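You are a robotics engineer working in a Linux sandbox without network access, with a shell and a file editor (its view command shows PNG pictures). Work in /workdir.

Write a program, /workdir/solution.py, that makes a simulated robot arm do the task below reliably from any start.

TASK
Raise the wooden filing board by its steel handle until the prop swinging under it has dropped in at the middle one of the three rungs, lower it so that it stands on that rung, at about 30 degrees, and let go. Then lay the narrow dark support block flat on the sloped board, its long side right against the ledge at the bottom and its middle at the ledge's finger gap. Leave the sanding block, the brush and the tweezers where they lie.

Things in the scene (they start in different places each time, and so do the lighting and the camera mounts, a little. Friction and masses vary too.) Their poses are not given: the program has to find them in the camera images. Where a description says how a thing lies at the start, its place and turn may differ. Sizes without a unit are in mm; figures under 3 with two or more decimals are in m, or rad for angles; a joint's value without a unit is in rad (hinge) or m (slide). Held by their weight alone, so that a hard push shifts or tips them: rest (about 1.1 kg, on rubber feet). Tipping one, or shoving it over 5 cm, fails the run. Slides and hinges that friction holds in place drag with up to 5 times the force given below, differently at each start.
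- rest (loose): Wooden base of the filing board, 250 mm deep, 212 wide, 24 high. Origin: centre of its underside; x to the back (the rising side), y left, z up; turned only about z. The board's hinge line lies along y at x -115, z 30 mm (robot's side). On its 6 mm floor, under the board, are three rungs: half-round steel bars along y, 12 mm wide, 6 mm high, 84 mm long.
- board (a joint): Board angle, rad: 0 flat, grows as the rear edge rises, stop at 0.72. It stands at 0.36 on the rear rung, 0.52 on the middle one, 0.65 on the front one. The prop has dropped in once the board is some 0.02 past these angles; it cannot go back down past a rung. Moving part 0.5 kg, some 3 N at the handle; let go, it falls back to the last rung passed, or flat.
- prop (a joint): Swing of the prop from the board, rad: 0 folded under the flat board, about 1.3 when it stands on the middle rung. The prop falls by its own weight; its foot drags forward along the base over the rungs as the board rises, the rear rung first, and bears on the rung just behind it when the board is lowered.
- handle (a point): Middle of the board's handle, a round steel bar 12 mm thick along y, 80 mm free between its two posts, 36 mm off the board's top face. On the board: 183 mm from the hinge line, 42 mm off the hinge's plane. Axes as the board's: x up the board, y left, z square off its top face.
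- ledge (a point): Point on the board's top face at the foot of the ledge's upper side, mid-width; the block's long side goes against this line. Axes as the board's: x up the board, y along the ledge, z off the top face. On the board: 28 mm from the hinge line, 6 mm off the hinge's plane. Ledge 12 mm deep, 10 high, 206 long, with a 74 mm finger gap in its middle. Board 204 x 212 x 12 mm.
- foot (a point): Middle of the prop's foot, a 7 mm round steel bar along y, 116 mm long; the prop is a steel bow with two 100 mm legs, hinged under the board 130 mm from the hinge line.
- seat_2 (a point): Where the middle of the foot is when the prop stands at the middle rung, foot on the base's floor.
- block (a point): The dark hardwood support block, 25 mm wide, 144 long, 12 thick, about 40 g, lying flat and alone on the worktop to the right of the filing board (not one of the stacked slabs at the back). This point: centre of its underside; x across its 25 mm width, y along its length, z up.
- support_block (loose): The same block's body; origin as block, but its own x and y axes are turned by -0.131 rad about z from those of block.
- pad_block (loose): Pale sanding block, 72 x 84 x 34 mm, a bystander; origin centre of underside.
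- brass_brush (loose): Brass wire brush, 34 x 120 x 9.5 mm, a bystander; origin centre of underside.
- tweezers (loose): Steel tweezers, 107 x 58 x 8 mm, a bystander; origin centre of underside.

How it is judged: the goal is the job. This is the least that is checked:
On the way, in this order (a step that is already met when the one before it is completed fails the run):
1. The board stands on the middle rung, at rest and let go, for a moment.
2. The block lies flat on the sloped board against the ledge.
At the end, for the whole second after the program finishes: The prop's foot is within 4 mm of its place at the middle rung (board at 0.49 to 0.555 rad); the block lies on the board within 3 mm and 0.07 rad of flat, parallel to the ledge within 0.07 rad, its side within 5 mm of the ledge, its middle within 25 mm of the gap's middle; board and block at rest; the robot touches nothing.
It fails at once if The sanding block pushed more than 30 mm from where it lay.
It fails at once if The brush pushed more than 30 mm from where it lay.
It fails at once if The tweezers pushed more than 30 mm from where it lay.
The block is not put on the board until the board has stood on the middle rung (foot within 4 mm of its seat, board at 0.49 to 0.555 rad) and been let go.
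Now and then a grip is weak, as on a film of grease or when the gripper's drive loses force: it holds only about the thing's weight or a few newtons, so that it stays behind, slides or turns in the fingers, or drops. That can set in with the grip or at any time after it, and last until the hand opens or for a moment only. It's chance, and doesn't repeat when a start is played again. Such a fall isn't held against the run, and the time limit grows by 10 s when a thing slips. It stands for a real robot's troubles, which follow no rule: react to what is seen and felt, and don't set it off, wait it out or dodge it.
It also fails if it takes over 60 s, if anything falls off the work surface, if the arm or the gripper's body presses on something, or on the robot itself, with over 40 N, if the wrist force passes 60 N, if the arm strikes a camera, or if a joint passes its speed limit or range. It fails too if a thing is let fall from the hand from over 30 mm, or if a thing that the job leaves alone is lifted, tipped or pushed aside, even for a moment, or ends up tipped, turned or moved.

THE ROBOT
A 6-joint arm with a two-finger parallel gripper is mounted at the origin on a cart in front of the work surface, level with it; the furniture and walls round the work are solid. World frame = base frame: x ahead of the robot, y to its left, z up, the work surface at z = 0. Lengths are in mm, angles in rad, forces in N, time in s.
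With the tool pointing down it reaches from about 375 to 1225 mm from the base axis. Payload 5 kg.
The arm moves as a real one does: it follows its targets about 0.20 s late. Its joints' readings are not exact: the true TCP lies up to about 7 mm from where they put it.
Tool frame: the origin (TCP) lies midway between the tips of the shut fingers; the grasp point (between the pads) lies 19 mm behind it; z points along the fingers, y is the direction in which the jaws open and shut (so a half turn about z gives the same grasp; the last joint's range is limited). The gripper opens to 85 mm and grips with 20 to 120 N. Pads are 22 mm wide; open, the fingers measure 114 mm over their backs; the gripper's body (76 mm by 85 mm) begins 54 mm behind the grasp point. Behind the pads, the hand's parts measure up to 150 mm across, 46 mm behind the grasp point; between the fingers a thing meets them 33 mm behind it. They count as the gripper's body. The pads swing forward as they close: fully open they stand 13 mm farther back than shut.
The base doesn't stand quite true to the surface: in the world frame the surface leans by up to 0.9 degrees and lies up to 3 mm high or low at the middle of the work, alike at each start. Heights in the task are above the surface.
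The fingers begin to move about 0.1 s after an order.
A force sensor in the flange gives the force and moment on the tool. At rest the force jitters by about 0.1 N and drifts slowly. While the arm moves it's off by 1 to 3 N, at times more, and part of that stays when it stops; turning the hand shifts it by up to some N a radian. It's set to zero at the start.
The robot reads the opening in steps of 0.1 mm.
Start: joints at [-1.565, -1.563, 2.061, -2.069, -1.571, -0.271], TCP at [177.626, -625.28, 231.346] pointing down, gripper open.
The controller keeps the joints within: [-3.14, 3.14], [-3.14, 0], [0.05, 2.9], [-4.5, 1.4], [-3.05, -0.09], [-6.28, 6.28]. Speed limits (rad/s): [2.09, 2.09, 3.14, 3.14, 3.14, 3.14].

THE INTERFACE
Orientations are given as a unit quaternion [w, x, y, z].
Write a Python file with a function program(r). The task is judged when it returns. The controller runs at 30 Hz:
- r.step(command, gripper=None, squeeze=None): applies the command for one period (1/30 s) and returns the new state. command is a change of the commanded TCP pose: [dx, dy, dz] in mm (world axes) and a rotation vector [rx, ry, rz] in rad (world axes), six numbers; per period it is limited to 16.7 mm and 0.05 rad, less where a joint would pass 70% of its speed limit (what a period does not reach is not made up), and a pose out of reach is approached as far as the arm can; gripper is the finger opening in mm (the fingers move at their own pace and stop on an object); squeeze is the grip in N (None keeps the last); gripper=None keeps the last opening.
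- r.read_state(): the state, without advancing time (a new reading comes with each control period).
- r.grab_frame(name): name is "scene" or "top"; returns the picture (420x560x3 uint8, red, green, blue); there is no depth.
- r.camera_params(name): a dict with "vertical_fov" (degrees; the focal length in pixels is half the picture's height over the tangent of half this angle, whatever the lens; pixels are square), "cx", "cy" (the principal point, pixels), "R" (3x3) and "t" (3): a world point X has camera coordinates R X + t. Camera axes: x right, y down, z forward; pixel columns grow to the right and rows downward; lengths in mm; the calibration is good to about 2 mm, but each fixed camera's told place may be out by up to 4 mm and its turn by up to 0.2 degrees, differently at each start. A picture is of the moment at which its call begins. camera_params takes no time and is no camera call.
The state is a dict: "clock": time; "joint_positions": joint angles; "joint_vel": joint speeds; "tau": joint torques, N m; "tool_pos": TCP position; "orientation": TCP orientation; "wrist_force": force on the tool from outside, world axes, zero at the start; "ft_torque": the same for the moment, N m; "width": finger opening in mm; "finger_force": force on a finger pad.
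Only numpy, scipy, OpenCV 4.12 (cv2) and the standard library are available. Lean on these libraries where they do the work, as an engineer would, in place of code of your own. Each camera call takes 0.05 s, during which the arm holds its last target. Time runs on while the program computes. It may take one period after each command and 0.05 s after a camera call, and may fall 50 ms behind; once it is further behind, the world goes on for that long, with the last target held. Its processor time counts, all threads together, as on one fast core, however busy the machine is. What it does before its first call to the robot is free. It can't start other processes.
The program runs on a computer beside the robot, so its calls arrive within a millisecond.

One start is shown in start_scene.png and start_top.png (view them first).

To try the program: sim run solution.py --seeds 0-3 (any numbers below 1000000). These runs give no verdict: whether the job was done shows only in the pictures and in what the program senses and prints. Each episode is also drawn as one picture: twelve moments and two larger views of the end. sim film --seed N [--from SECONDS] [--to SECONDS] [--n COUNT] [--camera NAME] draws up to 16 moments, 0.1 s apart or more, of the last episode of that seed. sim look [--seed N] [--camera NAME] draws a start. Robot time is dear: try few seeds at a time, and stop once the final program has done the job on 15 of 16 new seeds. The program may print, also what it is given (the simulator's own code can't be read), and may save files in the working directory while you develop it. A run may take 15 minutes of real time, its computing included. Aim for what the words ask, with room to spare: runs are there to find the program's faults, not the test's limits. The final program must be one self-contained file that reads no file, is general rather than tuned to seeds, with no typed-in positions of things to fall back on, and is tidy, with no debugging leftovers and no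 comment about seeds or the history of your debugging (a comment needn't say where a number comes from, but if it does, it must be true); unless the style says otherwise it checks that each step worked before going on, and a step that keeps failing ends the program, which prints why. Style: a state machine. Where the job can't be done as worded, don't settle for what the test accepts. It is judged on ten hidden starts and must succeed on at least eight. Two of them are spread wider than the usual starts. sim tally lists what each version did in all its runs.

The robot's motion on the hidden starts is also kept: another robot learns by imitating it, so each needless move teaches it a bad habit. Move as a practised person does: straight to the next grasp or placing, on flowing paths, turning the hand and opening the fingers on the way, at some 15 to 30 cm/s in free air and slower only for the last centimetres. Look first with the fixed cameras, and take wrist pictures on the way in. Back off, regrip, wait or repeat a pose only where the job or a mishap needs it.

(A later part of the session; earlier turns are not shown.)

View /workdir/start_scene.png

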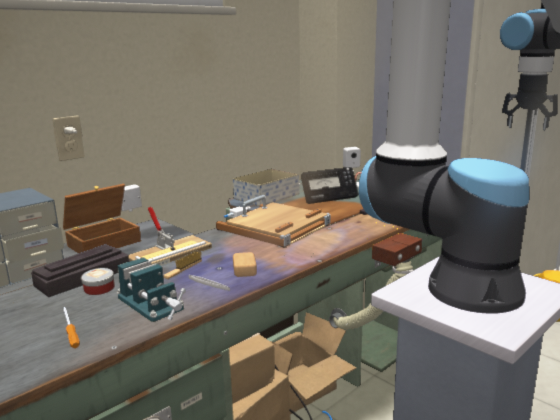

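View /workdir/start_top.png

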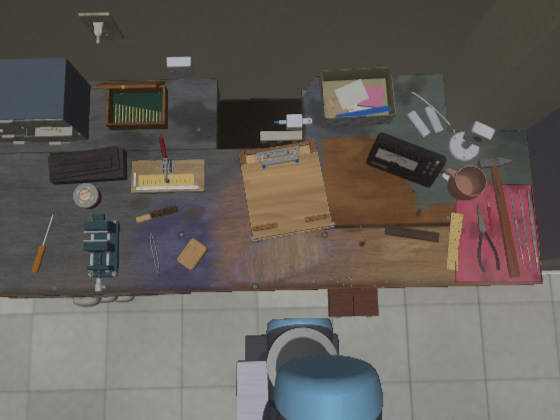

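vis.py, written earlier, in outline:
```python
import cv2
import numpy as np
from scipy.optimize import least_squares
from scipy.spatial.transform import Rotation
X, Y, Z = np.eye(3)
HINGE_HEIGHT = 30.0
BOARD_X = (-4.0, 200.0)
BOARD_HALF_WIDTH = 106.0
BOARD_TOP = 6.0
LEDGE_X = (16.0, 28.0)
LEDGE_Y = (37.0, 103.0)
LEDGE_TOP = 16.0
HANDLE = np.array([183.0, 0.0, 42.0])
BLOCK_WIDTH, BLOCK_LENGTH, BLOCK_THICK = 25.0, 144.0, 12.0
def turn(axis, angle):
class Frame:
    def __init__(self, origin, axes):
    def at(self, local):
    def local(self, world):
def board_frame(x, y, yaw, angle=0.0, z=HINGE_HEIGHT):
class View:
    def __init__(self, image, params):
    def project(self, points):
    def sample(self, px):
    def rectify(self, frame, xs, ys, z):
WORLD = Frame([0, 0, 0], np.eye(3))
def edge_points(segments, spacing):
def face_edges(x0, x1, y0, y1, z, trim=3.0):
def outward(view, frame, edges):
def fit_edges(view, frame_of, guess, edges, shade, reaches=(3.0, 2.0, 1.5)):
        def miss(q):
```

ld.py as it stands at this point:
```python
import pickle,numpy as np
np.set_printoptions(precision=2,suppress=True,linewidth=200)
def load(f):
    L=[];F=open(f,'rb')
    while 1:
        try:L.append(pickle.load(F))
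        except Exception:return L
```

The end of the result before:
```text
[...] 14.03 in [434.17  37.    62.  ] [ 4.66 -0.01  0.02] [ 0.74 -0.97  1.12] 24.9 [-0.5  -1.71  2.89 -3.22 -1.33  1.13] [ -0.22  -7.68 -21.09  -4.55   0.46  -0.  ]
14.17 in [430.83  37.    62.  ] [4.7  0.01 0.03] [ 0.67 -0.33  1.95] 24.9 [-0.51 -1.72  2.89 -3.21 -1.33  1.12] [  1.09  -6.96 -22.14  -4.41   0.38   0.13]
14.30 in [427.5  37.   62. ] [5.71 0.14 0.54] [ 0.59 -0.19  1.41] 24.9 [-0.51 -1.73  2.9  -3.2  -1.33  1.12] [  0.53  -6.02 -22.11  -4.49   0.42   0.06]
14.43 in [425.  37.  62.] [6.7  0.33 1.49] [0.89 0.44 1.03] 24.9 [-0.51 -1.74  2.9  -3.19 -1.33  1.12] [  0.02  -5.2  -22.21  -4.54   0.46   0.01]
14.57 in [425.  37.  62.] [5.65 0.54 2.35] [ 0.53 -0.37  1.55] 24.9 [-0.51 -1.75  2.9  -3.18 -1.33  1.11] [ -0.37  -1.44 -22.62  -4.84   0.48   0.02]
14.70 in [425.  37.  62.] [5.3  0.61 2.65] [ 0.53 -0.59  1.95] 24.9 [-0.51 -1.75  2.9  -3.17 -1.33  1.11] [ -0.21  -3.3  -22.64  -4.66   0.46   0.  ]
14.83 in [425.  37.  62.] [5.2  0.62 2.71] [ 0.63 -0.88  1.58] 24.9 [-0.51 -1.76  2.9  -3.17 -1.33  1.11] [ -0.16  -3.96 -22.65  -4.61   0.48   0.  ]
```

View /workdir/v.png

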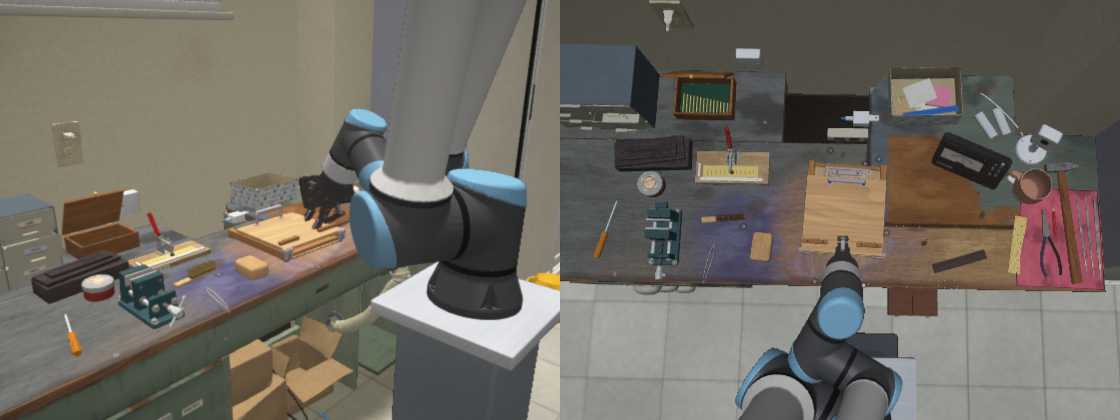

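```bash
cd /workdir; cat > t2.py <<'E'
import vis
from vis import *
import pickle,glob,time
from ld import *
P=pickle.load(open('P.pkl','rb'))
def search(view,plane,centre,reach,z,cell,yaws,score):
    u=np.arange(-reach,reach+.1,cell);best=[]
    for yaw in yaws:
        f=Frame(plane.at([*centre,0]),plane.R@turn(Z,yaw))
        m=score(brightness(view.rectify(f,u,u,z)))
        i,j=np.unravel_index(m.argmax(),m.shape)
        best.append((m[i,j],*plane.local(f.at([u[i],u[j],0]))[:2],yaw))
    return best
def brightness(rgb): return np.log(rgb[...,0]+rgb[...,1]+20)
def blockscore(g):
    # cell 4
    strip=cv2.blur(g,(11,2));core=cv2.blur(g,(11,5))
    sh=lambda a,i,j:np.roll(a,(-i,-j),(0,1))
    inside=np.max([sh(core,0,j) for j in(-11,0,11)],0)
    sides=[sh(strip,i,j) for i in(-4,5) for j in(-11,0,11)]
    end=cv2.blur(g,(3,5))
    out=np.min(sides,0)*.6+.2*(sh(end,0,-20)+sh(end,0,20))
    spread=np.sqrt(np.maximum(cv2.blur(g*g,(33,4))-cv2.blur(g,(33,4))**2,0))
    return out-inside-2*spread
E=edge_points([e[::-1] for e in face_edges(-12.5,12.5,-72,72,12)],4)
ims=[]
for f,p in zip(sorted(glob.glob('data/g*')),P):
    d=pickle.load(open(f,'rb'));v=View(d['top'],d['top_p'])
    t=time.process_time()
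    B=search(v,WORLD,(520,-150),440,12,4,np.arange(0,np.pi,np.pi/28),blockscore)
    b=max(B);o=max(x for x in B if np.hypot(x[1]-b[1],x[2]-b[2])>50)
    fo=lambda q:Frame([q[0],q[1],0],turn(Z,q[2]))
    q,s=fit_edges(v,fo,b[1:],E,brightness)
    print(np.array(b),np.array(o),q,'%.2f %.2f'%(s,time.process_time()-t),board_frame(*p).local([q[0],q[1],0])[:2])
    im=v.rectify(fo(q),np.arange(-40,40,.4),np.arange(-96,96,.4),12).astype(np.uint8)
    cv2.rectangle(im,(60,69),(420,131),(0,255,0));ims.append(im)
cv2.imwrite('v.png',np.vstack([np.hstack(ims[i:i+4]) for i in range(0,20,4)])[...,::-1])
# check kinematics
from scipy.spatial.transform import Rotation as Ro
def elbow(p,R):
    z=R[:,2];w=p-289.05*z
    base=np.arctan2(w[1],w[0])-np.arcsin(174.15/np.hypot(*w[:2]))
    side=np.array([-np.sin(base),np.cos(base),0])
    link=np.cross(z,side);link/=np.linalg.norm(link)
    v=w-119.85*link-174.15*side-180.7*Z
    return np.arccos((v@v-612.7**2-571.55**2)/(2*612.7*571.55))
print(max(abs(elbow(s['tool_pos'],Ro.from_quat(s['orientation'],scalar_first=True).as_matrix())-s['joint_positions'][2]) for s in load('L.pkl')))
E
python3 t2.py
```

View /workdir/v.png

```text
[  0.48 816.98 113.04   2.36] [   0.48  447.33 -111.86    0.34] [816.79 111.48   2.39] 0.18 0.52 [376.73  86.88]
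[  0.51 781.49 153.38   2.58] [   0.39  479.86 -261.73    1.8 ] [779.77 152.44   2.57] 0.29 0.47 [356.06  25.7 ]
[   0.56  448.64 -200.4     0.34] [  0.55 810.68 124.69   2.47] [ 450.1  -202.26    0.38] 1.00 0.50 [  55.54 -314.9 ]
[   0.55  400.   -214.      0.  ] [  0.48 810.68 124.69   2.47] [ 401.85 -215.94    0.02] 1.00 0.48 [ -59.19 -187.82]
[  0.53 804.43 129.68   2.47] [   0.31  629.24 -318.53    2.92] [807.21 132.48   2.43] 0.24 0.44 [357.67 130.34]
[   0.5   402.78 -296.98    0.9 ] [  0.48 803.2  115.31   2.47] [ 404.64 -296.18    0.87] 1.00 0.28 [ -24.4  -321.62]
[   0.53  402.95 -275.71    0.34] [  0.39 789.52 143.61   2.58] [ 402.73 -273.65    0.3 ] 1.00 0.33 [  -0.91 -311.76]
[  0.49 807.56 127.18   2.47] [   0.4   506.02 -315.93    1.91] [809.1  126.98   2.49] 0.33 0.38 [370.58  71.44]
[  0.57 811.33 118.7    2.36] [  0.36 792.23 174.1    1.91] [811.89 119.9    2.37] 0.38 0.41 [340.37  55.93]
[  0.5  808.5  121.53   2.36] [   0.36  503.82 -297.17    0.56] [806.76 120.76   2.39] 0.22 0.46 [338.07  49.41]
[  0.46 784.88 151.25   2.58] [   0.32  635.16 -317.43    2.8 ] [782.55 151.22   2.57] 0.11 0.45 [323.66 130.42]
[  0.53 811.33 118.7    2.36] [   0.35  635.16 -317.43    2.8 ] [809.38 115.3    2.36] 0.26 0.38 [370.41  47.66]
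[   0.48  468.   -214.      0.  ] [  0.43 822.64 107.39   2.36] [ 466.27 -214.68   -0.04] 0.97 0.36 [  31.72 -296.43]
[  0.6  791.92 139.65   2.47] [   0.46  427.64 -225.56    2.02] [793.61 145.7    2.44] 0.25 0.43 [350.    91.12]
[  0.46 805.67 118.7    2.36] [   0.34  514.66 -148.13    2.02] [804.22 120.16   2.42] 0.17 0.39 [381.64  -7.99]
[  0.62 795.05 137.16   2.47] [   0.58  423.54 -255.87    3.03] [797.57 142.32   2.43] 0.30 0.45 [334.26  91.12]
[  0.45 811.33 118.7    2.36] [  0.32 777.06 173.58   2.02] [807.46 114.1    2.36] 0.17 0.48 [380.51  92.28]
[  0.45 814.64 115.67   2.24] [  0.33 790.91 177.88   1.91] [816.66 115.44   2.28] 0.00 0.46 [379.3   63.93]
[   0.61  399.74 -288.23    0.22] [  0.46 808.5  121.53   2.36] [ 399.19 -289.27    0.25] 1.00 0.35 [  14.62 -391.32]
[   0.55  420.82 -134.92    2.58] [  0.46 807.56 127.18   2.47] [ 420.14 -136.27    2.56] 1.00 0.32 [  37.95 -247.69]
0.0008603980358907748
```

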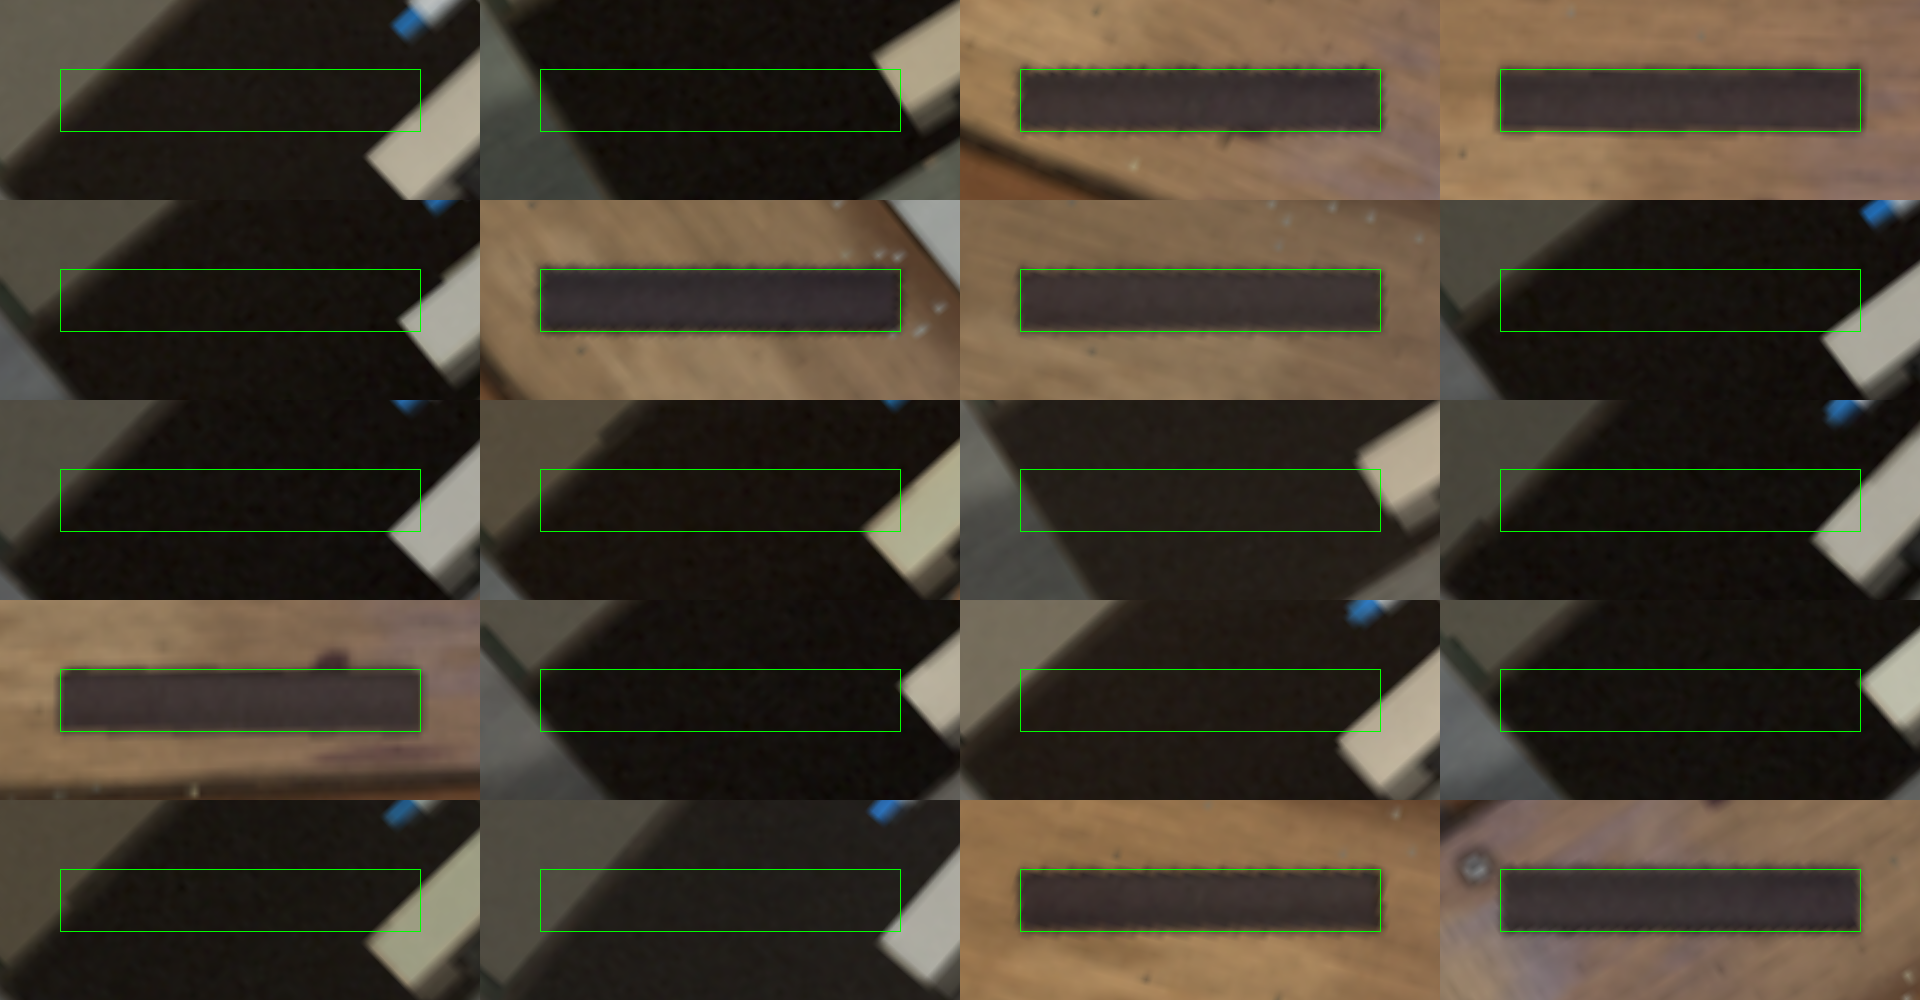

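```bash
cd /workdir; cat > solution.py <<'E'
"""Prop the filing board on its middle rung, then lay the support block against its ledge.

The fixed cameras find the board and the block and check each result; the wrist force
closes the last few millimetres. Lengths are in mm, angles in rad, forces in N.
"""
from functools import partial

import cv2
import numpy as np
from scipy.interpolate import BSpline
from scipy.optimize import least_squares
from scipy.spatial.transform import Rotation, Slerp

cv2.setNumThreads(1)
X, Y, Z = np.eye(3)

# The filing board. Board frame: origin on the hinge line, x up the board, z off its face.
HINGE_HEIGHT = 30.0
BOARD_X = (-4.0, 200.0)
BOARD_HALF_WIDTH = 106.0
BOARD_TOP = 6.0
LEDGE_X = (16.0, 28.0)
LEDGE_Y = (37.0, 103.0)
LEDGE_TOP = 16.0
HANDLE = np.array([183.0, 0.0, 42.0])
HANDLE_THICK = 12.0
REAR_RUNG, MIDDLE_RUNG, FRONT_RUNG = 0.36, 0.52, 0.65
RAISED = 0.585              # the prop has dropped in at the middle rung, not at the front one

# The block. Block frame: origin under its middle, x across it, y along it.
BLOCK_WIDTH, BLOCK_LENGTH, BLOCK_THICK = 25.0, 144.0, 12.0

# The robot.
PERIOD = 1 / 30
SPEED, TURN_SPEED, ACCELERATION = 280.0, 1.1, 800.0
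TOUCH_SPEED = 6.0           # the arm is stiff and late: faster than this, a touch is a knock
PAD_DEPTH = 19.0
HANDLE_OPENING, BLOCK_OPENING = 46.0, 50.0
SQUEEZE = 40.0
ELBOW_LIMIT = 2.88
TRIES = 4


class Failure(Exception):
    """The job cannot go on; the message says why."""


# ---------------------------------------------------------------- geometry

def turn(axis, angle):
    return Rotation.from_rotvec(axis * angle).as_matrix()


class Frame:
    """A pose: origin p, and axes in the columns of R."""

    def __init__(self, p, R):
        self.p, self.R = np.array(p, float), np.array(R, float)

    def at(self, local):
        return self.p + np.asarray(local) @ self.R.T

    def local(self, world):
        return (np.asarray(world) - self.p) @ self.R

    def moved(self, shift):
        return Frame(self.p + shift, self.R)

    def placed(self, x, y, yaw, z=0.0):
        """The frame at (x, y, z) of this one, turned about its z."""
        return Frame(self.at([x, y, z]), self.R @ turn(Z, yaw))

    def raised(self, angle):
        """This frame hinged up about its y."""
        return Frame(self.p, self.R @ turn(Y, -angle))


WORLD = Frame(np.zeros(3), np.eye(3))


def hand_axes(axes, near):
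    """Fingers down the z of `axes`, jaws along its x; of the two ways, that closer to `near`."""
    ways = [axes @ np.array([[0, s, 0], [s, 0, 0], [0, 0, -1]]) for s in (1, -1)]
    return max(ways, key=lambda R: np.trace(R.T @ near))


def elbow_angle(hand):
    """The third joint's angle for a hand pose, from the link lengths of a UR10e."""
    shoulder, upper, fore, offset, wrist, tool = 180.7, 612.7, 571.55, 174.15, 119.85, 289.05
    centre = hand.at([0, 0, -tool])
    heading = np.arctan2(centre[1], centre[0]) - np.arcsin(offset / np.hypot(*centre[:2]))
    side = turn(Z, heading) @ Y
    link = np.cross(hand.R[:, 2], side)
    span = centre - wrist * link / np.linalg.norm(link) - offset * side - shoulder * Z
    return np.arccos(np.clip((span @ span - upper ** 2 - fore ** 2) / (2 * upper * fore), -1, 1))


# ---------------------------------------------------------------- vision

class View:
    """One picture with its calibration."""

    def __init__(self, image, params):
        self.image = image.astype(np.float32)
        f = image.shape[0] / 2 / np.tan(np.radians(params["vertical_fov"]) / 2)
        lens = np.array([[f, 0, params["cx"]], [0, f, params["cy"]], [0, 0, 1]])
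        self.axes = np.asarray(params["R"])
        self.matrix = lens @ np.column_stack([self.axes, params["t"]])

    def project(self, points):
        h = points @ self.matrix[:, :3].T + self.matrix[:, 3]
        return h[..., :2] / h[..., 2:]

    def sample(self, pixels):
        return cv2.remap(self.image, pixels.astype(np.float32), None, cv2.INTER_LINEAR,
                         borderMode=cv2.BORDER_REPLICATE)

    def plan(self, frame, reach, cell):
        """The frame's xy plane seen square on: rows along x, columns along y, from -reach."""
        plane = np.vstack([np.column_stack([cell * frame.R[:, 1], cell * frame.R[:, 0],
                                            frame.at([-reach, -reach, 0])]), [0, 0, 1]])
        size = int(2 * reach / cell) + 1
        return cv2.warpPerspective(self.image, self.matrix @ plane, (size, size),
                                   flags=cv2.INTER_LINEAR | cv2.WARP_INVERSE_MAP,
                                   borderMode=cv2.BORDER_REPLICATE)


def brightness(rgb):
    return np.log(rgb[..., 0] + rgb[..., 1] + 20)


def darkness(rgb):
    return -np.log(rgb[..., 0] + 10)


def outline(x0, x1, y0, y1, z, trim=3.0):
    """A rectangle's edges, anticlockwise: right, rear, left, front."""
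    return [[(x0 + trim, y0, z), (x1 - trim, y0, z)], [(x1, y0 + trim, z), (x1, y1 - trim, z)],
            [(x1 - trim, y1, z), (x0 + trim, y1, z)], [(x0, y1 - trim, z), (x0, y0 + trim, z)]]


def edge_points(segments, spacing=4.0):
    """Points spread over the segments, and the segments' direction at each."""
    points, along = [], []
    for a, b in np.asarray(segments, float):
        length = np.linalg.norm(b - a)
        n = max(2, int(length / spacing))
        points.append(a + np.outer((np.arange(n) + 0.5) / n, b - a))
        along.append(np.tile((b - a) / length, (n, 1)))
    return np.vstack(points), np.vstack(along)


def ledge_outlines():
    """Where the board's face meets the two ledge halves, as seen from the robot's side."""
    segments = []
    for y0, y1 in (LEDGE_Y, (-LEDGE_Y[1], -LEDGE_Y[0])):
        segments += [outline(*LEDGE_X, y0, y1, LEDGE_TOP)[1][::-1],
                     outline(*LEDGE_X, y0, y1, BOARD_TOP)[3][::-1]]
    return segments


BOARD_OUTLINE = outline(*BOARD_X, -BOARD_HALF_WIDTH, BOARD_HALF_WIDTH, BOARD_TOP)
BOARD_EDGES_FROM_ABOVE = edge_points(BOARD_OUTLINE[::2] + ledge_outlines())
BOARD_EDGES_FROM_SIDE = edge_points(BOARD_OUTLINE + ledge_outlines())
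BLOCK_EDGES = edge_points(outline(-BLOCK_WIDTH / 2, BLOCK_WIDTH / 2,
                                  -BLOCK_LENGTH / 2, BLOCK_LENGTH / 2, BLOCK_THICK))


def edge_steps(view, frame, edges, shade, reach):
    """Per edge point: its pixel, its outward normal, and how much `shade` falls across the
    edge at each of the offsets (returned too) within `reach` pixels along that normal."""
    points, along = edges
    pixels = view.project(frame.at(points))
    tangent = view.project(frame.at(points + along)) - pixels
    normal = tangent[:, ::-1] * [-1, 1] / np.linalg.norm(tangent, axis=1, keepdims=True)
    offsets = np.arange(-reach - 0.75, reach + 0.76, 0.25)
    profile = shade(view.sample(pixels[:, None] + offsets[:, None] * normal[:, None]))
    return pixels, normal, offsets[3:-3], profile[:, :-6] - profile[:, 6:]


def fit_edges(view, frame_of, guess, edges, shade, reaches=(3.0, 2.0, 1.5)):
    """Refine the parameters of `frame_of` until the edges lie on those in the picture.
    Returns them and the share of the edges that was found."""
    params = np.array(guess, float)
    for reach in reaches:
        pixels, normal, offsets, steps = edge_steps(view, frame_of(*params), edges, shade, reach)
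        peak, strength = offsets[steps.argmax(1)], steps.max(1)
        found = (strength > 0.08) & (np.abs(peak) < reach)
        if found.sum() < 10:
            return params, 0.0
        weight = (steps - 0.6 * strength[:, None]).clip(0) * (np.abs(offsets - peak[:, None]) <= 1)
        centre = weight[found] @ offsets / weight[found].sum(1)
        points, normal = edges[0][found], normal[found]
        seen = pixels[found] + normal * centre[:, None]

        def miss(q):
            return np.sum((view.project(frame_of(*q).at(points)) - seen) * normal, axis=1)

        fit = least_squares(miss, params, loss="soft_l1", f_scale=0.3, x_scale="jac", max_nfev=6)
        params = fit.x
    return params, np.sum(np.abs(fit.fun) < 0.8) / len(found)


def candidates(view, plane, reach, cell, yaws, score, count):
    """The best few distinct (x, y, yaw) on the plane by `score`, a map over a plan view."""
    peaks = []
    for yaw in yaws:
        turned = plane.placed(0, 0, yaw)
        scores = score(view.plan(turned, reach, cell))
        for _ in range(2):
            _, best, _, (j, i) = cv2.minMaxLoc(scores)
            x, y, _ = plane.local(turned.at([i * cell - reach, j * cell - reach, 0]))
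            peaks.append((best, x, y, yaw))
            cv2.circle(scores, (j, i), int(60 / cell), -10.0, -1)
    chosen = []
    for _, x, y, yaw in sorted(peaks, reverse=True):
        if all(np.hypot(x - a, y - b) > 40 for a, b, _ in chosen):
            chosen.append((x, y, yaw))
    return chosen[:count]


def find_flat_board(view):
    """The frame of the board lying flat, anywhere in the arm's reach ahead, or None."""
    cell = 5.0
    x, y = np.meshgrid(np.arange(-15, 196, cell), np.abs(np.arange(-120, 121, cell)), indexing="ij")
    face = (x > BOARD_X[0]) & (y < BOARD_HALF_WIDTH)
    ledge = (x > LEDGE_X[0]) & (x < LEDGE_X[1]) & (y > LEDGE_Y[0])
    handle = (x > HANDLE[0]) & (y < 50)
    template = ((face & ~ledge) - 0.5 * handle).astype(np.float32)

    def score(plan):
        scores = cv2.matchTemplate(brightness(plan), template, cv2.TM_CCOEFF_NORMED)
        return np.pad(scores, ((3, 0), (24, 0)))    # from the template's corner to the hinge

    plane = WORLD.placed(600, 0, 0, HINGE_HEIGHT)
    guesses = candidates(view, plane.moved(BOARD_TOP * Z), 400, cell,
                         np.arange(-0.72, 0.73, 0.06), score, 2)
    fits = [fit_edges(view, plane.placed, guess, BOARD_EDGES_FROM_ABOVE, brightness)
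            for guess in guesses]
    params, share = max(fits, key=lambda fit: fit[1])
    return plane.placed(*params) if share > 0.55 else None


def block_score(plan):
    """How much each cell of a 4 mm plan looks like the middle of an even dark bar along y."""
    dark = darkness(plan)
    core, side, end = (cv2.blur(dark, size) for size in ((11, 5), (11, 1), (3, 5)))
    inside = [np.roll(core, j, 1) for j in (-11, 0, 11)]
    around = [np.roll(side, (i, j), (0, 1)) for i in (-5, 5) for j in (-11, 0, 11)]
    around += [np.roll(end, j, 1) for j in (-21, 21)]
    return np.min(inside, 0) - 0.5 * (np.max(around, 0) + np.mean(around, 0))


def find_block(view, plane, reach, allowed):
    """The frame of the block lying on the plane where `allowed`, and the share of it seen."""
    guesses = candidates(view, plane.placed(0, 0, 0, BLOCK_THICK), reach, 4.0,
                         np.linspace(0, np.pi, 24, endpoint=False), block_score, 4)
    best = None, 0.0
    for guess in guesses:
        if best[1] < 0.85 and allowed(plane.placed(*guess).p):
            params, share = fit_edges(view, plane.placed, guess, BLOCK_EDGES, darkness)
            if share > best[1]:
                best = plane.placed(*params), share
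    return best


class BoardGauge:
    """Measures the board's angle with the scene camera, zeroed on the board lying flat."""

    def __init__(self, view, flat):
        self.flat = flat
        self.across = view.axes[:2]
        shifts = [(a, b, 0.0) for a in range(-12, 13, 3) for b in range(-12, 13, 3)]
        shift = self.best_of(view, shifts)[:2]
        shift, _ = fit_edges(view, partial(self.frame, angle=0.0), shift, BOARD_EDGES_FROM_SIDE,
                             self.likeness(view, self.frame(*shift, 0.0)))
        self.flat = self.frame(*shift, 0.0)

    def frame(self, a, b, angle):
        return self.flat.moved(np.array([a, b]) @ self.across).raised(angle)

    @staticmethod
    def likeness(view, board):
        """A shade that is highest for the colour of the board's face."""
        spots = np.array([[(x, y, BOARD_TOP) for x in (70, 100, 130)] for y in (0, 40, 80)])
        wood = np.log(np.median(view.sample(view.project(board.at(spots))), axis=(0, 1)) + 20)
        return lambda rgb: -np.linalg.norm(np.log(rgb + 20) - wood, axis=-1)

    def best_of(self, view, guesses):
        def contrast(guess):
            board = self.frame(*guess)
            steps = edge_steps(view, board, BOARD_EDGES_FROM_SIDE, self.likeness(view, board), 0.5)[3]
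            return steps.max(1).clip(0, 0.25).mean()
        return max(guesses, key=contrast)

    def angle(self, view):
        guess = self.best_of(view, [(0.0, 0.0, angle) for angle in np.arange(0, 0.73, 0.02)])
        params, share = fit_edges(view, self.frame, guess, BOARD_EDGES_FROM_SIDE,
                                  self.likeness(view, self.frame(*guess)), (2.0, 1.5))
        self.last = params, share
        return params[2] if share > 0.4 else None


# ---------------------------------------------------------------- motion

def hand_points(opening, with_block):
    """Outermost points of the hand, and of the block in it, in the tool frame."""
    points = [(x, s * (opening / 2 + out), z) for x in (-11, 11) for s in (-1, 1)
              for out, z in ((0, 0), (8, 0), (15, -25))]
    points += [(x, y, -65) for x in (-20, 20) for y in (-70, 70)]
    if with_block:
        points += [(x, y, 3) for x in np.linspace(-80, 80, 9) for y in (-12.5, 12.5)]
    return np.array(points, float)


def board_clearance(board, points):
    """Distance of world points from the board with its ledge, its handle and all under it."""
    boxes = np.array([[(-12, 0, -200), (BOARD_X[1], BOARD_HALF_WIDTH + 6, BOARD_TOP)],
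                      [(LEDGE_X[0], LEDGE_Y[0], 0), (LEDGE_X[1], LEDGE_Y[1], LEDGE_TOP)],
                      [(HANDLE[0] - 6, 0, 0), (HANDLE[0] + 6, 52, HANDLE[2] + 6)]])
    local = board.local(points)
    local[..., 1] = np.abs(local[..., 1])
    return np.min([np.linalg.norm(local - local.clip(low, high), axis=-1)
                   for low, high in boxes], axis=0)


def arch(start, goal, leave, arrive, board, body):
    """A smooth path that sets off along `leave`, comes in from `arrive` and turns the hand
    on the way, just high enough for the points of `body` to pass the board."""
    u = np.linspace(0, 1, 120)
    share = np.clip((u - 0.15) / 0.65, 0, 1)
    axes = Slerp([0, 1], Rotation.from_matrix([start.R, goal.R]))(share ** 2 * (3 - 2 * share))
    offsets = np.einsum("nij,kj->nki", axes.as_matrix(), body)
    near, far = start.p + leave, goal.p + arrive
    for lift in range(0, 161, 10):
        controls = [start.p, near, near + 0.2 * (far - near) + lift * Z,
                    far + 0.2 * (near - far) + lift * Z, far, goal.p]
        points = BSpline([0, 0, 0, 0, 1 / 3, 2 / 3, 1, 1, 1, 1], controls, 3)(u)
        room = board_clearance(board, points[:, None] + offsets).min(1)
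        needed = np.full(len(u), 18.0)
        for end in (0, -1):
            close = np.linalg.norm(points - points[end], axis=1) < 50
            needed[close] = np.minimum(needed[close], 0.7 * room[end])
        if np.all(room >= needed):
            break
    return points, axes


def path_through(frames):
    return np.array([f.p for f in frames]), Rotation.from_matrix([f.R for f in frames])


def timed(path, speed, end_speed):
    """The path's pose at each period, within the limits of speed and acceleration."""
    points, axes = path
    moves = np.diff(points, axis=0)
    turns = (axes[1:] * axes[:-1].inv()).magnitude()
    length = np.maximum(np.linalg.norm(moves, axis=1), turns * SPEED / TURN_SPEED) + 1e-6
    bend = np.linalg.norm(np.diff(moves / length[:, None], axis=0), axis=1) / length[1:]
    v = np.r_[0, np.minimum(speed, np.sqrt(1.5 * ACCELERATION / (bend + 1e-9))), end_speed]
    distance = np.r_[0, np.cumsum(length)]
    v = np.sqrt(np.min(v ** 2 + 2 * ACCELERATION * np.abs(distance[:, None] - distance), axis=1))
    times = np.r_[0, np.cumsum(2 * length / (v[1:] + v[:-1]))]
    ticks = np.linspace(0, times[-1], int(times[-1] / PERIOD) + 2)[1:]
    positions = np.column_stack([np.interp(ticks, times, column) for column in points.T])
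    return [Frame(p, R) for p, R in zip(positions, Slerp(times, axes)(ticks).as_matrix())]


class Arm:
    """The robot, with a record of the pose it was last told to take."""

    def __init__(self, robot):
        self.robot = robot
        self.state = robot.read_state()
        self.target = self.pose

    @property
    def pose(self):
        rotation = Rotation.from_quat(np.roll(self.state["orientation"], -1))
        return Frame(self.state["tool_pos"], rotation.as_matrix())

    @property
    def force(self):
        return np.asarray(self.state["wrist_force"])

    @property
    def width(self):
        return self.state["width"]

    def view(self, camera):
        return View(self.robot.grab_frame(camera), self.robot.camera_params(camera))

    def step(self, target=None, gripper=None):
        target = target or self.target
        rotation = Rotation.from_matrix(target.R @ self.target.R.T).as_rotvec()
        self.state = self.robot.step(np.r_[target.p - self.target.p, rotation],
                                     gripper=gripper, squeeze=SQUEEZE)
        self.target = target

    def settle(self, within=0.5):
        """Let the arm catch up with its target."""
        for _ in range(20):
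            if np.linalg.norm(self.pose.p - self.target.p) < within:
                return
            self.step()

    def follow(self, path, speed=SPEED, end_speed=0.0, gripper=None, stop=lambda: False):
        """Run along the path. False if `stop` cut it short."""
        for target in timed(path, speed, end_speed):
            self.step(target, gripper)
            if stop():
                return False
        return True

    def touch(self, direction, travel, threshold, back_off, speed=TOUCH_SPEED):
        """Creep on until something pushes back, then stand `back_off` short of it.
        Returns the point of contact, or None."""
        pushes = []
        for _ in range(int(travel / (speed * PERIOD))):
            self.step(self.target.moved(direction * speed * PERIOD))
            pushes.append(-self.force @ direction)
            if pushes[-1] - np.median(pushes) > threshold:
                contact = self.pose.p
                lead = (self.target.p - contact) @ direction
                stand = self.target.moved(-direction * (lead + back_off))
                self.step(stand.moved(-2.0 * direction))    # cancels the lag's overrun
                self.step(stand)
                return contact
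        return None

    def fingers(self, opening):
        """Move the fingers and wait until they stand still."""
        widths = []
        for _ in range(45):
            self.step(gripper=opening)
            widths.append(self.width)
            if len(widths) > 5 and np.ptp(widths[-3:]) < 0.3:
                return


# ---------------------------------------------------------------- the job

class Job:
    """The state machine: each state is a method that returns the next state."""

    def __init__(self, robot):
        self.arm = Arm(robot)
        self.flat = None            # the board's frame at angle 0, by the top camera
        self.gauge = None
        self.angle = 0.0            # the board's angle
        self.block = None           # the block's frame, by the top camera
        self.bias = np.zeros(3)     # where the arm feels things, less where the camera sees them
        self.grip = None            # the hand's pose in the board's frame, on the handle
        self.hand_angle = 0.0       # how far the hand has gone round the hinge
        self.tip_height = 0.0       # of the TCP over the underside of the block in the hand

    def run(self):
        state, visits = self.look, {}
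        while state is not None:
            name = state.__name__
            visits[name] = visits.get(name, 0) + 1
            if visits[name] > TRIES:
                raise Failure(f"'{name}' was tried {TRIES} times and the job is still not done")
            state = state()

    def felt_board(self, angle=None):
        """The board's frame in the arm's own readings."""
        return self.flat.moved(self.bias).raised(self.angle if angle is None else angle)

    def measure_angle(self):
        for _ in range(TRIES):
            angle = self.gauge.angle(self.arm.view("scene"))
            if angle is not None:
                return angle
        raise Failure("the scene camera cannot make out the board")

    def travel(self, goal, leave, arrive, opening, **how):
        """Move the empty hand to the goal, clear of the board."""
        path = arch(self.arm.target, goal, leave, arrive, self.felt_board(),
                    hand_points(opening, with_block=False))
        return self.arm.follow(path, gripper=opening, **how)

    def locate_block(self, view):
        """The block's frame on the worktop, or None."""
        middle = self.flat.at([60, -200, 0])
        block, share = find_block(view, WORLD.placed(*middle[:2], 0), 360,
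                                  lambda p: board_clearance(self.flat, p) > 0)
        return block if share > 0.65 else None

    def look(self):
        view = self.arm.view("top")
        self.flat = find_flat_board(view)
        if self.flat is None:
            return self.look
        self.block = self.locate_block(view)
        if self.block is None:
            return self.look
        self.gauge = BoardGauge(self.arm.view("scene"), self.flat)
        return self.reach_handle

    def reach_handle(self):
        board = self.felt_board()
        normal = board.R[:, 2]
        goal = Frame(board.at(HANDLE - PAD_DEPTH * Z), hand_axes(board.R, self.arm.target.R))
        self.travel(goal, np.zeros(3), 60 * normal, HANDLE_OPENING)
        self.arm.settle(1.0)
        return self.grip_handle

    def grip_handle(self):
        """Close gently, and centre the hand on the bar when the first pad meets it."""
        arm = self.arm
        up_board = self.felt_board().R[:, 0]
        pushes = []
        for opening in np.arange(34.0, HANDLE_THICK - 3, -1.2):
            arm.step(gripper=opening)
            pushes.append(arm.force @ up_board)
            push = pushes[-1] - np.median(pushes)
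            if abs(push) > 2.0:
                shift = np.sign(push) * max(arm.width - HANDLE_THICK, 0) / 2 * up_board
                self.bias += shift
                arm.step(arm.target.moved(shift), gripper=arm.width)
                arm.settle(1.5)
                break
        arm.fingers(0)
        if abs(arm.width - HANDLE_THICK) > 4:
            raise Failure("no handle")
        board = self.felt_board()
        self.grip = Frame(board.local(arm.target.p), board.R.T @ arm.target.R)
        self.hand_angle = self.angle
        return self.raise_board

    def on_handle(self, angle):
        board = self.felt_board(angle)
        return Frame(board.at(self.grip.p), board.R @ self.grip.R)

    def raise_board(self):
        arm = self.arm
        path = path_through([self.on_handle(a) for a in np.linspace(self.hand_angle, RAISED, 40)])
        arm.follow(path, speed=120)
        arm.settle()
        print("top", self.measure_angle(), self.gauge.last)
        self.hand_angle = RAISED
        return self.lower_board

    def lower_board(self):
        arm = self.arm
        path = path_through([self.on_handle(a) for a in np.linspace(self.hand_angle, 0.545, 10)])
        arm.follow(path, speed=60, end_speed=TOUCH_SPEED)
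        board = self.felt_board(MIDDLE_RUNG)
        down = board.R @ np.cross(Y, HANDLE) / np.linalg.norm(HANDLE)
        print("contact", arm.touch(down, 12, 3.5, 0.3))
        arm.fingers(HANDLE_OPENING - 10)
        print("stand", self.measure_angle(), self.gauge.last)
        self.angle = MIDDLE_RUNG
        return self.reach_block

    def reach_block(self):
        arm = self.arm
        block = self.block.moved(self.bias)
        normal = block.R[:, 2]
        goal = Frame(block.at([0, 0, 6]), hand_axes(block.R, arm.target.R))
        self.travel(goal, -45 * arm.target.R[:, 2], 50 * normal, BLOCK_OPENING, end_speed=TOUCH_SPEED)
        swing = 3.3
        contact = arm.touch(-normal, 25, 5.0, swing + 2.0)
        print("table", contact, self.bias)
        self.bias += normal * (block.local(contact)[2] + swing)
        self.tip_height = 2.0
        arm.fingers(0)
        print("width", arm.width)
        return self.carry_block

    def carry_block(self):
        arm = self.arm
        board = self.felt_board()
        seat = board.at([LEDGE_X[1] + BLOCK_WIDTH / 2, 0, BOARD_TOP + self.tip_height])
        up_board, normal = board.R[:, 0], board.R[:, 2]
        axes = hand_axes(board.R, arm.target.R)
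        goal = Frame(seat + 8 * up_board + 8 * normal, axes)
        path = arch(arm.target, goal, 35 * Z, 30 * normal + 10 * up_board, board,
                    hand_points(BLOCK_WIDTH, with_block=True))
        arm.follow(path, end_speed=TOUCH_SPEED)
        c = arm.touch(-normal, 25, 5.0, 0.6)
        print("board", (c - seat) @ board.R)
        c = arm.touch(-up_board, 25, 3.0, 0.3, speed=8)
        print("ledge", (c - seat) @ board.R)
        arm.fingers(40)
        arm.follow(path_through([arm.target.moved(d * normal) for d in np.linspace(0, 80, 30)]))
        arm.settle()
        arm.view("top"); arm.view("scene")
        return None


def program(r):
    try:
        Job(r).run()
    except Failure as why:
        print(f"Stopped: {why}.")
E
cat > dev.py <<'E'
import sys,pickle,time,os,importlib
sys.path.insert(0,'/workdir')
import numpy as np
import solution as S
np.set_printoptions(precision=3,suppress=True,linewidth=200)
class Proxy:
    def __init__(s,r):
        s.r=r;s.tag='';s.job=None
        s.F=None;s.hook=None
    def log(s,d):
        if s.F is None:
            p=s.r.camera_params('top');s.id='%.0f_%.0f'%tuple(p['t'][:2]*10)
            s.F=open('/workdir/logs/%s.pkl'%s.id,'wb');print('log',s.id)
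        pickle.dump(d,s.F);s.F.flush()
    def read_state(s):return s.r.read_state()
    def camera_params(s,n):return s.r.camera_params(n)
    def grab_frame(s,n):
        im=s.r.grab_frame(n);s.log(dict(im=im,cam=n,p=s.r.camera_params(n),tag=s.tag,clock=s.r.read_state()['clock']));return im
    def step(s,c,gripper=None,squeeze=None):
        if s.hook: c,gripper,squeeze=s.hook(s,c,gripper,squeeze)
        st=s.r.step(c,gripper=gripper,squeeze=squeeze)
        s.log(dict(st,cp=s.job.arm.target.p+c[:3],tag=s.tag,fn=sys._getframe(2).f_code.co_name,g=gripper));return st
def run(r,hook=None):
    p=Proxy(r);p.hook=hook;job=S.Job(p);p.job=job
    import functools,inspect
    for n,f in list(vars(S.Job).items()):
        if inspect.isfunction(f) and n not in('run','__init__') and f.__code__.co_argcount==1:
            def w(f=f,n=n):
                top=sys._getframe(1).f_code.co_name=='run'
                if top:p.tag=n;print('%.2f %s'%(r.read_state()['clock'],n))
                o=f(job)
                if not top and isinstance(o,(float,tuple)):print('    ',n,o)
                return o
            w.__name__=n;setattr(job,n,w)
    t=S.Arm.touch
    try: job.run();print('DONE %.1f'%r.read_state()['clock'],'bias',job.bias)
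    except S.Failure as e:print('FAIL',e)
    p.tag='end'
    for i in range(20):job.arm.step()
    p.grab_frame('top');p.grab_frame('scene')
def program(r):run(r)
E
mkdir -p logs; cat > t3.py <<'E'
from solution import *
import pickle,glob,time
np.set_printoptions(precision=2,suppress=True,linewidth=200)
for f in sorted(glob.glob('data/g*')):
    d=pickle.load(open(f,'rb'));v=View(d['top'],d['top_p']);s=View(d['scene'],d['scene_p'])
    t0=time.process_time();b=find_flat_board(v);t1=time.process_time()
    k,sh=find_block(v,WORLD.placed(*b.at([60,-200,0])[:2],0),360,lambda p:board_clearance(b,p)>0);t2=time.process_time()
    g=BoardGauge(s,b);t3=time.process_time();a=g.angle(s);t4=time.process_time()
    print(b.p,b.R[1,0].round(3),k.p,'%.2f'%sh,g.flat.p-b.p,g.last,np.diff([t0,t1,t2,t3,t4]))
E
python3 t3.py
```

```text
[430.9   99.22  30.  ] -0.194 [ 447.45 -112.92    0.  ] 0.99 [-5.87 -3.41 -5.64] (array([ 0.12, -0.18, -0.  ]), np.float64(0.7307692307692307)) [0.17 0.19 0.12 0.06]
[434.5   63.76  30.  ] 0.178 [ 478.91 -262.71    0.  ] 1.00 [ 0.24  1.72 -2.99] (array([ 0.17, -0.25, -0.  ]), np.float64(0.7961538461538461)) [0.15 0.21 0.13 0.06]
[447.19 117.54  30.  ] -0.164 [ 450.1  -202.28    0.  ] 1.00 [  3.26   8.48 -10.27] (array([0.23, 0.85, 0.01]), np.float64(0.5423076923076923)) [0.16 0.19 0.11 0.06]
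[455.12 -26.07  30.  ] 0.034 [ 401.85 -215.96    0.  ] 1.00 [ 4.28  4.59 -0.  ] (array([0.08, 0.42, 0.  ]), np.float64(0.6)) [0.15 0.14 0.06 0.03]
[433.3   63.69  30.  ] -0.167 [ 450.54 -168.41    0.  ] 0.96 [0.54 0.52 0.09] (array([-0.  , -0.03, -0.  ]), np.float64(0.7346153846153847)) [0.12 0.2  0.05 0.03]
[458.04  21.88  30.  ] -0.087 [ 404.65 -296.2     0.  ] 1.00 [ 2.84  3.35 -0.62] (array([0.  , 0.42, 0.01]), np.float64(0.6576923076923077)) [0.15 0.12 0.09 0.07]
[418.69  37.58  30.  ] -0.046 [ 402.74 -273.68    0.  ] 1.00 [5.57 5.42 0.94] (array([0.02, 0.07, 0.  ]), np.float64(0.7346153846153847)) [0.13 0.13 0.09 0.04]
[433.56  95.64  30.  ] -0.107 [ 505.65 -317.86    0.  ] 1.00 [-0.39  1.07 -3.37] (array([0.03, 0.12, 0.  ]), np.float64(0.6653846153846154)) [0.12 0.2  0.05 0.03]
[480.59  27.09  30.  ] 0.109 [ 704.63 -305.81    0.  ] 0.91 [-2.32  0.09 -5.6 ] (array([-0.04,  0.08,  0.  ]), np.float64(0.6923076923076923)) [0.08 0.13 0.09 0.05]
[477.48  32.88  30.  ] 0.115 [ 504.94 -295.83    0.  ] 0.91 [0.62 0.18 1.06] (array([-0.05, -0.01,  0.  ]), np.float64(0.6807692307692308)) [0.09 0.2  0.05 0.02]
[444.27  67.49  30.  ] -0.14 [ 525.71 -237.59    0.  ] 0.96 [-1.37 -0.84 -1.37] (array([-0.06,  0.07,  0.  ]), np.float64(0.7423076923076923)) [0.06 0.1  0.05 0.03]
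[436.58 116.29  30.  ] -0.131 [ 701.91 -293.58    0.  ] 0.92 [-1.57 -1.33 -0.54] (array([-0.03,  0.34,  0.  ]), np.float64(0.65)) [0.08 0.13 0.12 0.07]
[463.15  83.39  30.  ] -0.094 [ 466.27 -214.74    0.  ] 0.91 [-5.52 -4.66 -2.11] (array([0.02, 0.03, 0.  ]), np.float64(0.7307692307692307)) [0.16 0.16 0.13 0.07]
[433.41 120.98  30.  ] -0.186 [ 430.37 -223.56    0.  ] 0.96 [ 8.16 10.74 -3.94] (array([ 0.1 , -0.46, -0.01]), np.float64(0.7038461538461539)) [0.17 0.24 0.12 0.05]
[426.26  71.63  30.  ] 0.149 [ 703.8  -291.09    0.  ] 0.88 [ 0.82  1.23 -0.74] (array([0.  , 0.04, 0.  ]), np.float64(0.8423076923076923)) [0.12 0.17 0.11 0.04]
[459.22  71.51  30.  ] -0.06 [ 423.8  -255.64    0.  ] 1.00 [ 2.91  7.16 -8.24] (array([-0.02, -0.27, -0.  ]), np.float64(0.676923076923077)) [0.15 0.14 0.07 0.03]
[423.13  41.98  30.  ] -0.053 [ 501.8  -315.88    0.  ] 0.71 [ 5.56  6.44 -0.72] (array([ 0.05, -0.34, -0.  ]), np.float64(0.7807692307692308)) [0.09 0.14 0.05 0.02]
[432.58 121.22  30.  ] -0.181 [ 486.54 -186.58    0.  ] 0.91 [-4.16 -2.37 -4.5 ] (array([-0.03, -0.14, -0.  ]), np.float64(0.676923076923077)) [0.14 0.19 0.1  0.05]
[450.52  98.87  30.  ] -0.165 [ 399.19 -289.3     0.  ] 1.00 [-4.85 -3.41 -3.69] (array([-0.02,  0.01,  0.  ]), np.float64(0.7346153846153847)) [0.16 0.16 0.14 0.07]
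[427.05 113.99  30.  ] -0.176 [ 420.14 -136.28    0.  ] 1.00 [-2.59 -1.56 -2.58] (array([ 0.03, -0.12, -0.  ]), np.float64(0.7730769230769231)) [0.13 0.19 0.09 0.06]
```

```bash
cd /workdir; cat > t4.py <<'E'
from solution import *
import pickle,glob,time
np.set_printoptions(precision=2,suppress=True,linewidth=200)
ims=[]
for n,f in enumerate(sorted(glob.glob('data/g*'))):
    d=pickle.load(open(f,'rb'));v=View(d['top'],d['top_p'])
    b=find_flat_board(v);plane=WORLD.placed(*b.at([60,-200,0])[:2],0)
    G=candidates(v, plane.placed(0, 0, 0, BLOCK_THICK), 360, 4.0,np.linspace(0, np.pi, 24, endpoint=False), block_score, 4)
    wood=np.median(v.plan(b.placed(100,0,0,6),50,4),(0,1))
    for g in G:
        q,s=fit_edges(v,plane.placed,g,BLOCK_EDGES,darkness)
        if s>.55:
            fr=plane.placed(*q,12);pl=v.plan(fr,100,4)
            c=pl[23:28,9:42].reshape(-1,3)
            print(n,fr.p[:2],'%.2f sc %.2f'%(s,block_score(pl)[25,25]),np.median(c,0),np.median(c,0)/wood,np.log(c[:,0]+10).std().round(2))
            if n in(8,11,16,9): ims.append(v.plan(fr,100,.5))
cv2.imwrite('v.png',np.hstack(ims[:5])[...,::-1].astype(np.uint8))
E
python3 t4.py
```

View /workdir/v.png

```text
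0 [ 447.45 -112.92] 0.99 sc 0.68 [64.08 53.08 51.84] [0.31 0.34 0.47] 0.05
0 [ 701.28 -308.3 ] 0.96 sc 0.42 [25.14 24.41 24.87] [0.12 0.16 0.23] 0.22
1 [ 631.58 -307.62] 0.64 sc 0.60 [15.28 14.62 14.55] [0.08 0.09 0.14] 0.17
1 [ 478.91 -262.71] 1.00 sc 0.66 [56.64 48.55 44.59] [0.29 0.3  0.44] 0.06
1 [ 649.12 -266.51] 0.79 sc 0.33 [15.84 14.88 14.78] [0.08 0.09 0.14] 0.28
1 [ 699.72 -291.66] 0.89 sc 0.46 [18.73 18.44 17.63] [0.1  0.11 0.17] 0.26
2 [ 450.1  -202.28] 1.00 sc 0.77 [61.18 51.48 50.59] [0.31 0.33 0.46] 0.05
2 [ 638.32 -311.82] 0.57 sc 0.55 [20.5  19.96 20.09] [0.11 0.13 0.18] 0.17
2 [ 707.45 -295.45] 0.89 sc 0.49 [24.07 23.88 23.5 ] [0.12 0.15 0.21] 0.24
3 [ 401.85 -215.96] 1.00 sc 0.74 [61.53 51.08 50.6 ] [0.29 0.31 0.43] 0.04
3 [ 635.44 -316.8 ] 0.66 sc 0.57 [18.52 18.2  19.3 ] [0.09 0.11 0.16] 0.15
4 [ 629.56 -309.23] 0.64 sc 0.57 [18.3  18.01 18.27] [0.11 0.13 0.18] 0.17
4 [ 450.54 -168.41] 0.96 sc 0.54 [53.03 45.63 47.34] [0.31 0.33 0.47] 0.05
4 [ 697.99 -293.33] 0.80 sc 0.45 [23.62 22.97 22.38] [0.14 0.17 0.22] 0.24
4 [ 647.45 -267.53] 0.70 sc 0.25 [19.21 18.89 18.98] [0.11 0.14 0.19] 0.29
5 [ 404.65 -296.2 ] 1.00 sc 0.67 [52.25 45.35 47.55] [0.32 0.33 0.47] 0.05
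5 [ 633.52 -312.51] 0.57 sc 0.55 [18.67 18.06 18.15] [0.11 0.13 0.18] 0.17
5 [ 703.25 -296.22] 0.83 sc 0.45 [22.71 22.98 22.58] [0.14 0.17 0.22] 0.22
6 [ 402.74 -273.68] 1.00 sc 0.66 [61.06 51.93 49.97] [0.35 0.37 0.49] 0.03
7 [ 505.65 -317.86] 1.00 sc 0.55 [53.39 44.87 46.19] [0.32 0.34 0.51] 0.06
8 [ 638.98 -312.68] 0.62 sc 0.56 [15.08 15.15 15.94] [0.09 0.12 0.17] 0.17
8 [ 704.63 -305.81] 0.91 sc 0.44 [20.03 20.34 21.04] [0.12 0.16 0.22] 0.25
8 [ 462.51 -160.74] 0.99 sc 0.52 [53.27 45.69 47.59] [0.32 0.35 0.5 ] 0.05
8 [ 656.37 -271.73] 0.61 sc 0.25 [16.28 16.3  16.92] [0.1  0.12 0.18] 0.29
9 [ 634.96 -315.  ] 0.59 sc 0.56 [18.84 17.9  17.09] [0.1  0.12 0.15] 0.17
9 [ 704.48 -299.53] 0.84 sc 0.44 [23.76 22.76 21.17] [0.13 0.15 0.19] 0.23
9 [ 504.94 -295.83] 0.91 sc 0.48 [55.84 48.06 48.72] [0.29 0.31 0.43] 0.05
10 [ 634.46 -310.56] 0.61 sc 0.57 [20.6  20.02 20.23] [0.1  0.12 0.19] 0.16
10 [ 525.71 -237.59] 0.96 sc 0.53 [64.46 53.07 50.46] [0.32 0.33 0.47] 0.05
10 [ 702.91 -294.43] 0.89 sc 0.46 [25.21 23.12 23.07] [0.13 0.14 0.22] 0.23
11 [ 701.91 -293.58] 0.92 sc 0.46 [19.99 19.94 19.72] [0.13 0.16 0.22] 0.24
12 [ 466.27 -214.74] 0.91 sc 0.62 [61.74 51.79 50.34] [0.34 0.35 0.5 ] 0.04
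13 [ 430.37 -223.56] 0.96 sc 0.64 [57.91 48.25 47.98] [0.28 0.3  0.43] 0.05
14 [ 703.8  -291.09] 0.88 sc 0.46 [26.43 25.53 25.28] [0.15 0.17 0.25] 0.24
14 [ 516.08 -147.48] 0.93 sc 0.52 [64.41 54.12 52.02] [0.36 0.36 0.52] 0.05
15 [ 423.8  -255.64] 1.00 sc 0.78 [59.38 51.64 53.1 ] [0.34 0.35 0.52] 0.05
15 [ 631.15 -317.08] 0.57 sc 0.58 [17.25 17.58 17.89] [0.1  0.12 0.17] 0.16
15 [ 696.27 -310.55] 0.93 sc 0.41 [21.98 22.65 21.92] [0.12 0.15 0.21] 0.25
16 [ 501.8  -315.88] 0.71 sc 0.36 [57.34 48.44 44.96] [0.35 0.36 0.46] 0.03
17 [ 486.54 -186.58] 0.91 sc 0.43 [64.56 53.94 52.72] [0.39 0.4  0.52] 0.03
18 [ 399.19 -289.3 ] 1.00 sc 0.81 [59.19 48.87 46.53] [0.35 0.35 0.51] 0.05
18 [ 635.48 -305.85] 0.58 sc 0.56 [19.27 18.71 18.98] [0.11 0.13 0.21] 0.17
18 [ 704.11 -290.7 ] 0.93 sc 0.48 [22.79 22.59 21.75] [0.13 0.16 0.24] 0.23
19 [ 420.14 -136.28] 1.00 sc 0.69 [56.79 48.73 49.74] [0.33 0.36 0.49] 0.05
19 [ 636.59 -306.33] 0.59 sc 0.58 [17.22 17.12 17.75] [0.1  0.12 0.18] 0.17
19 [ 705.56 -289.88] 0.86 sc 0.46 [21.56 21.25 21.23] [0.13 0.15 0.21] 0.24
```

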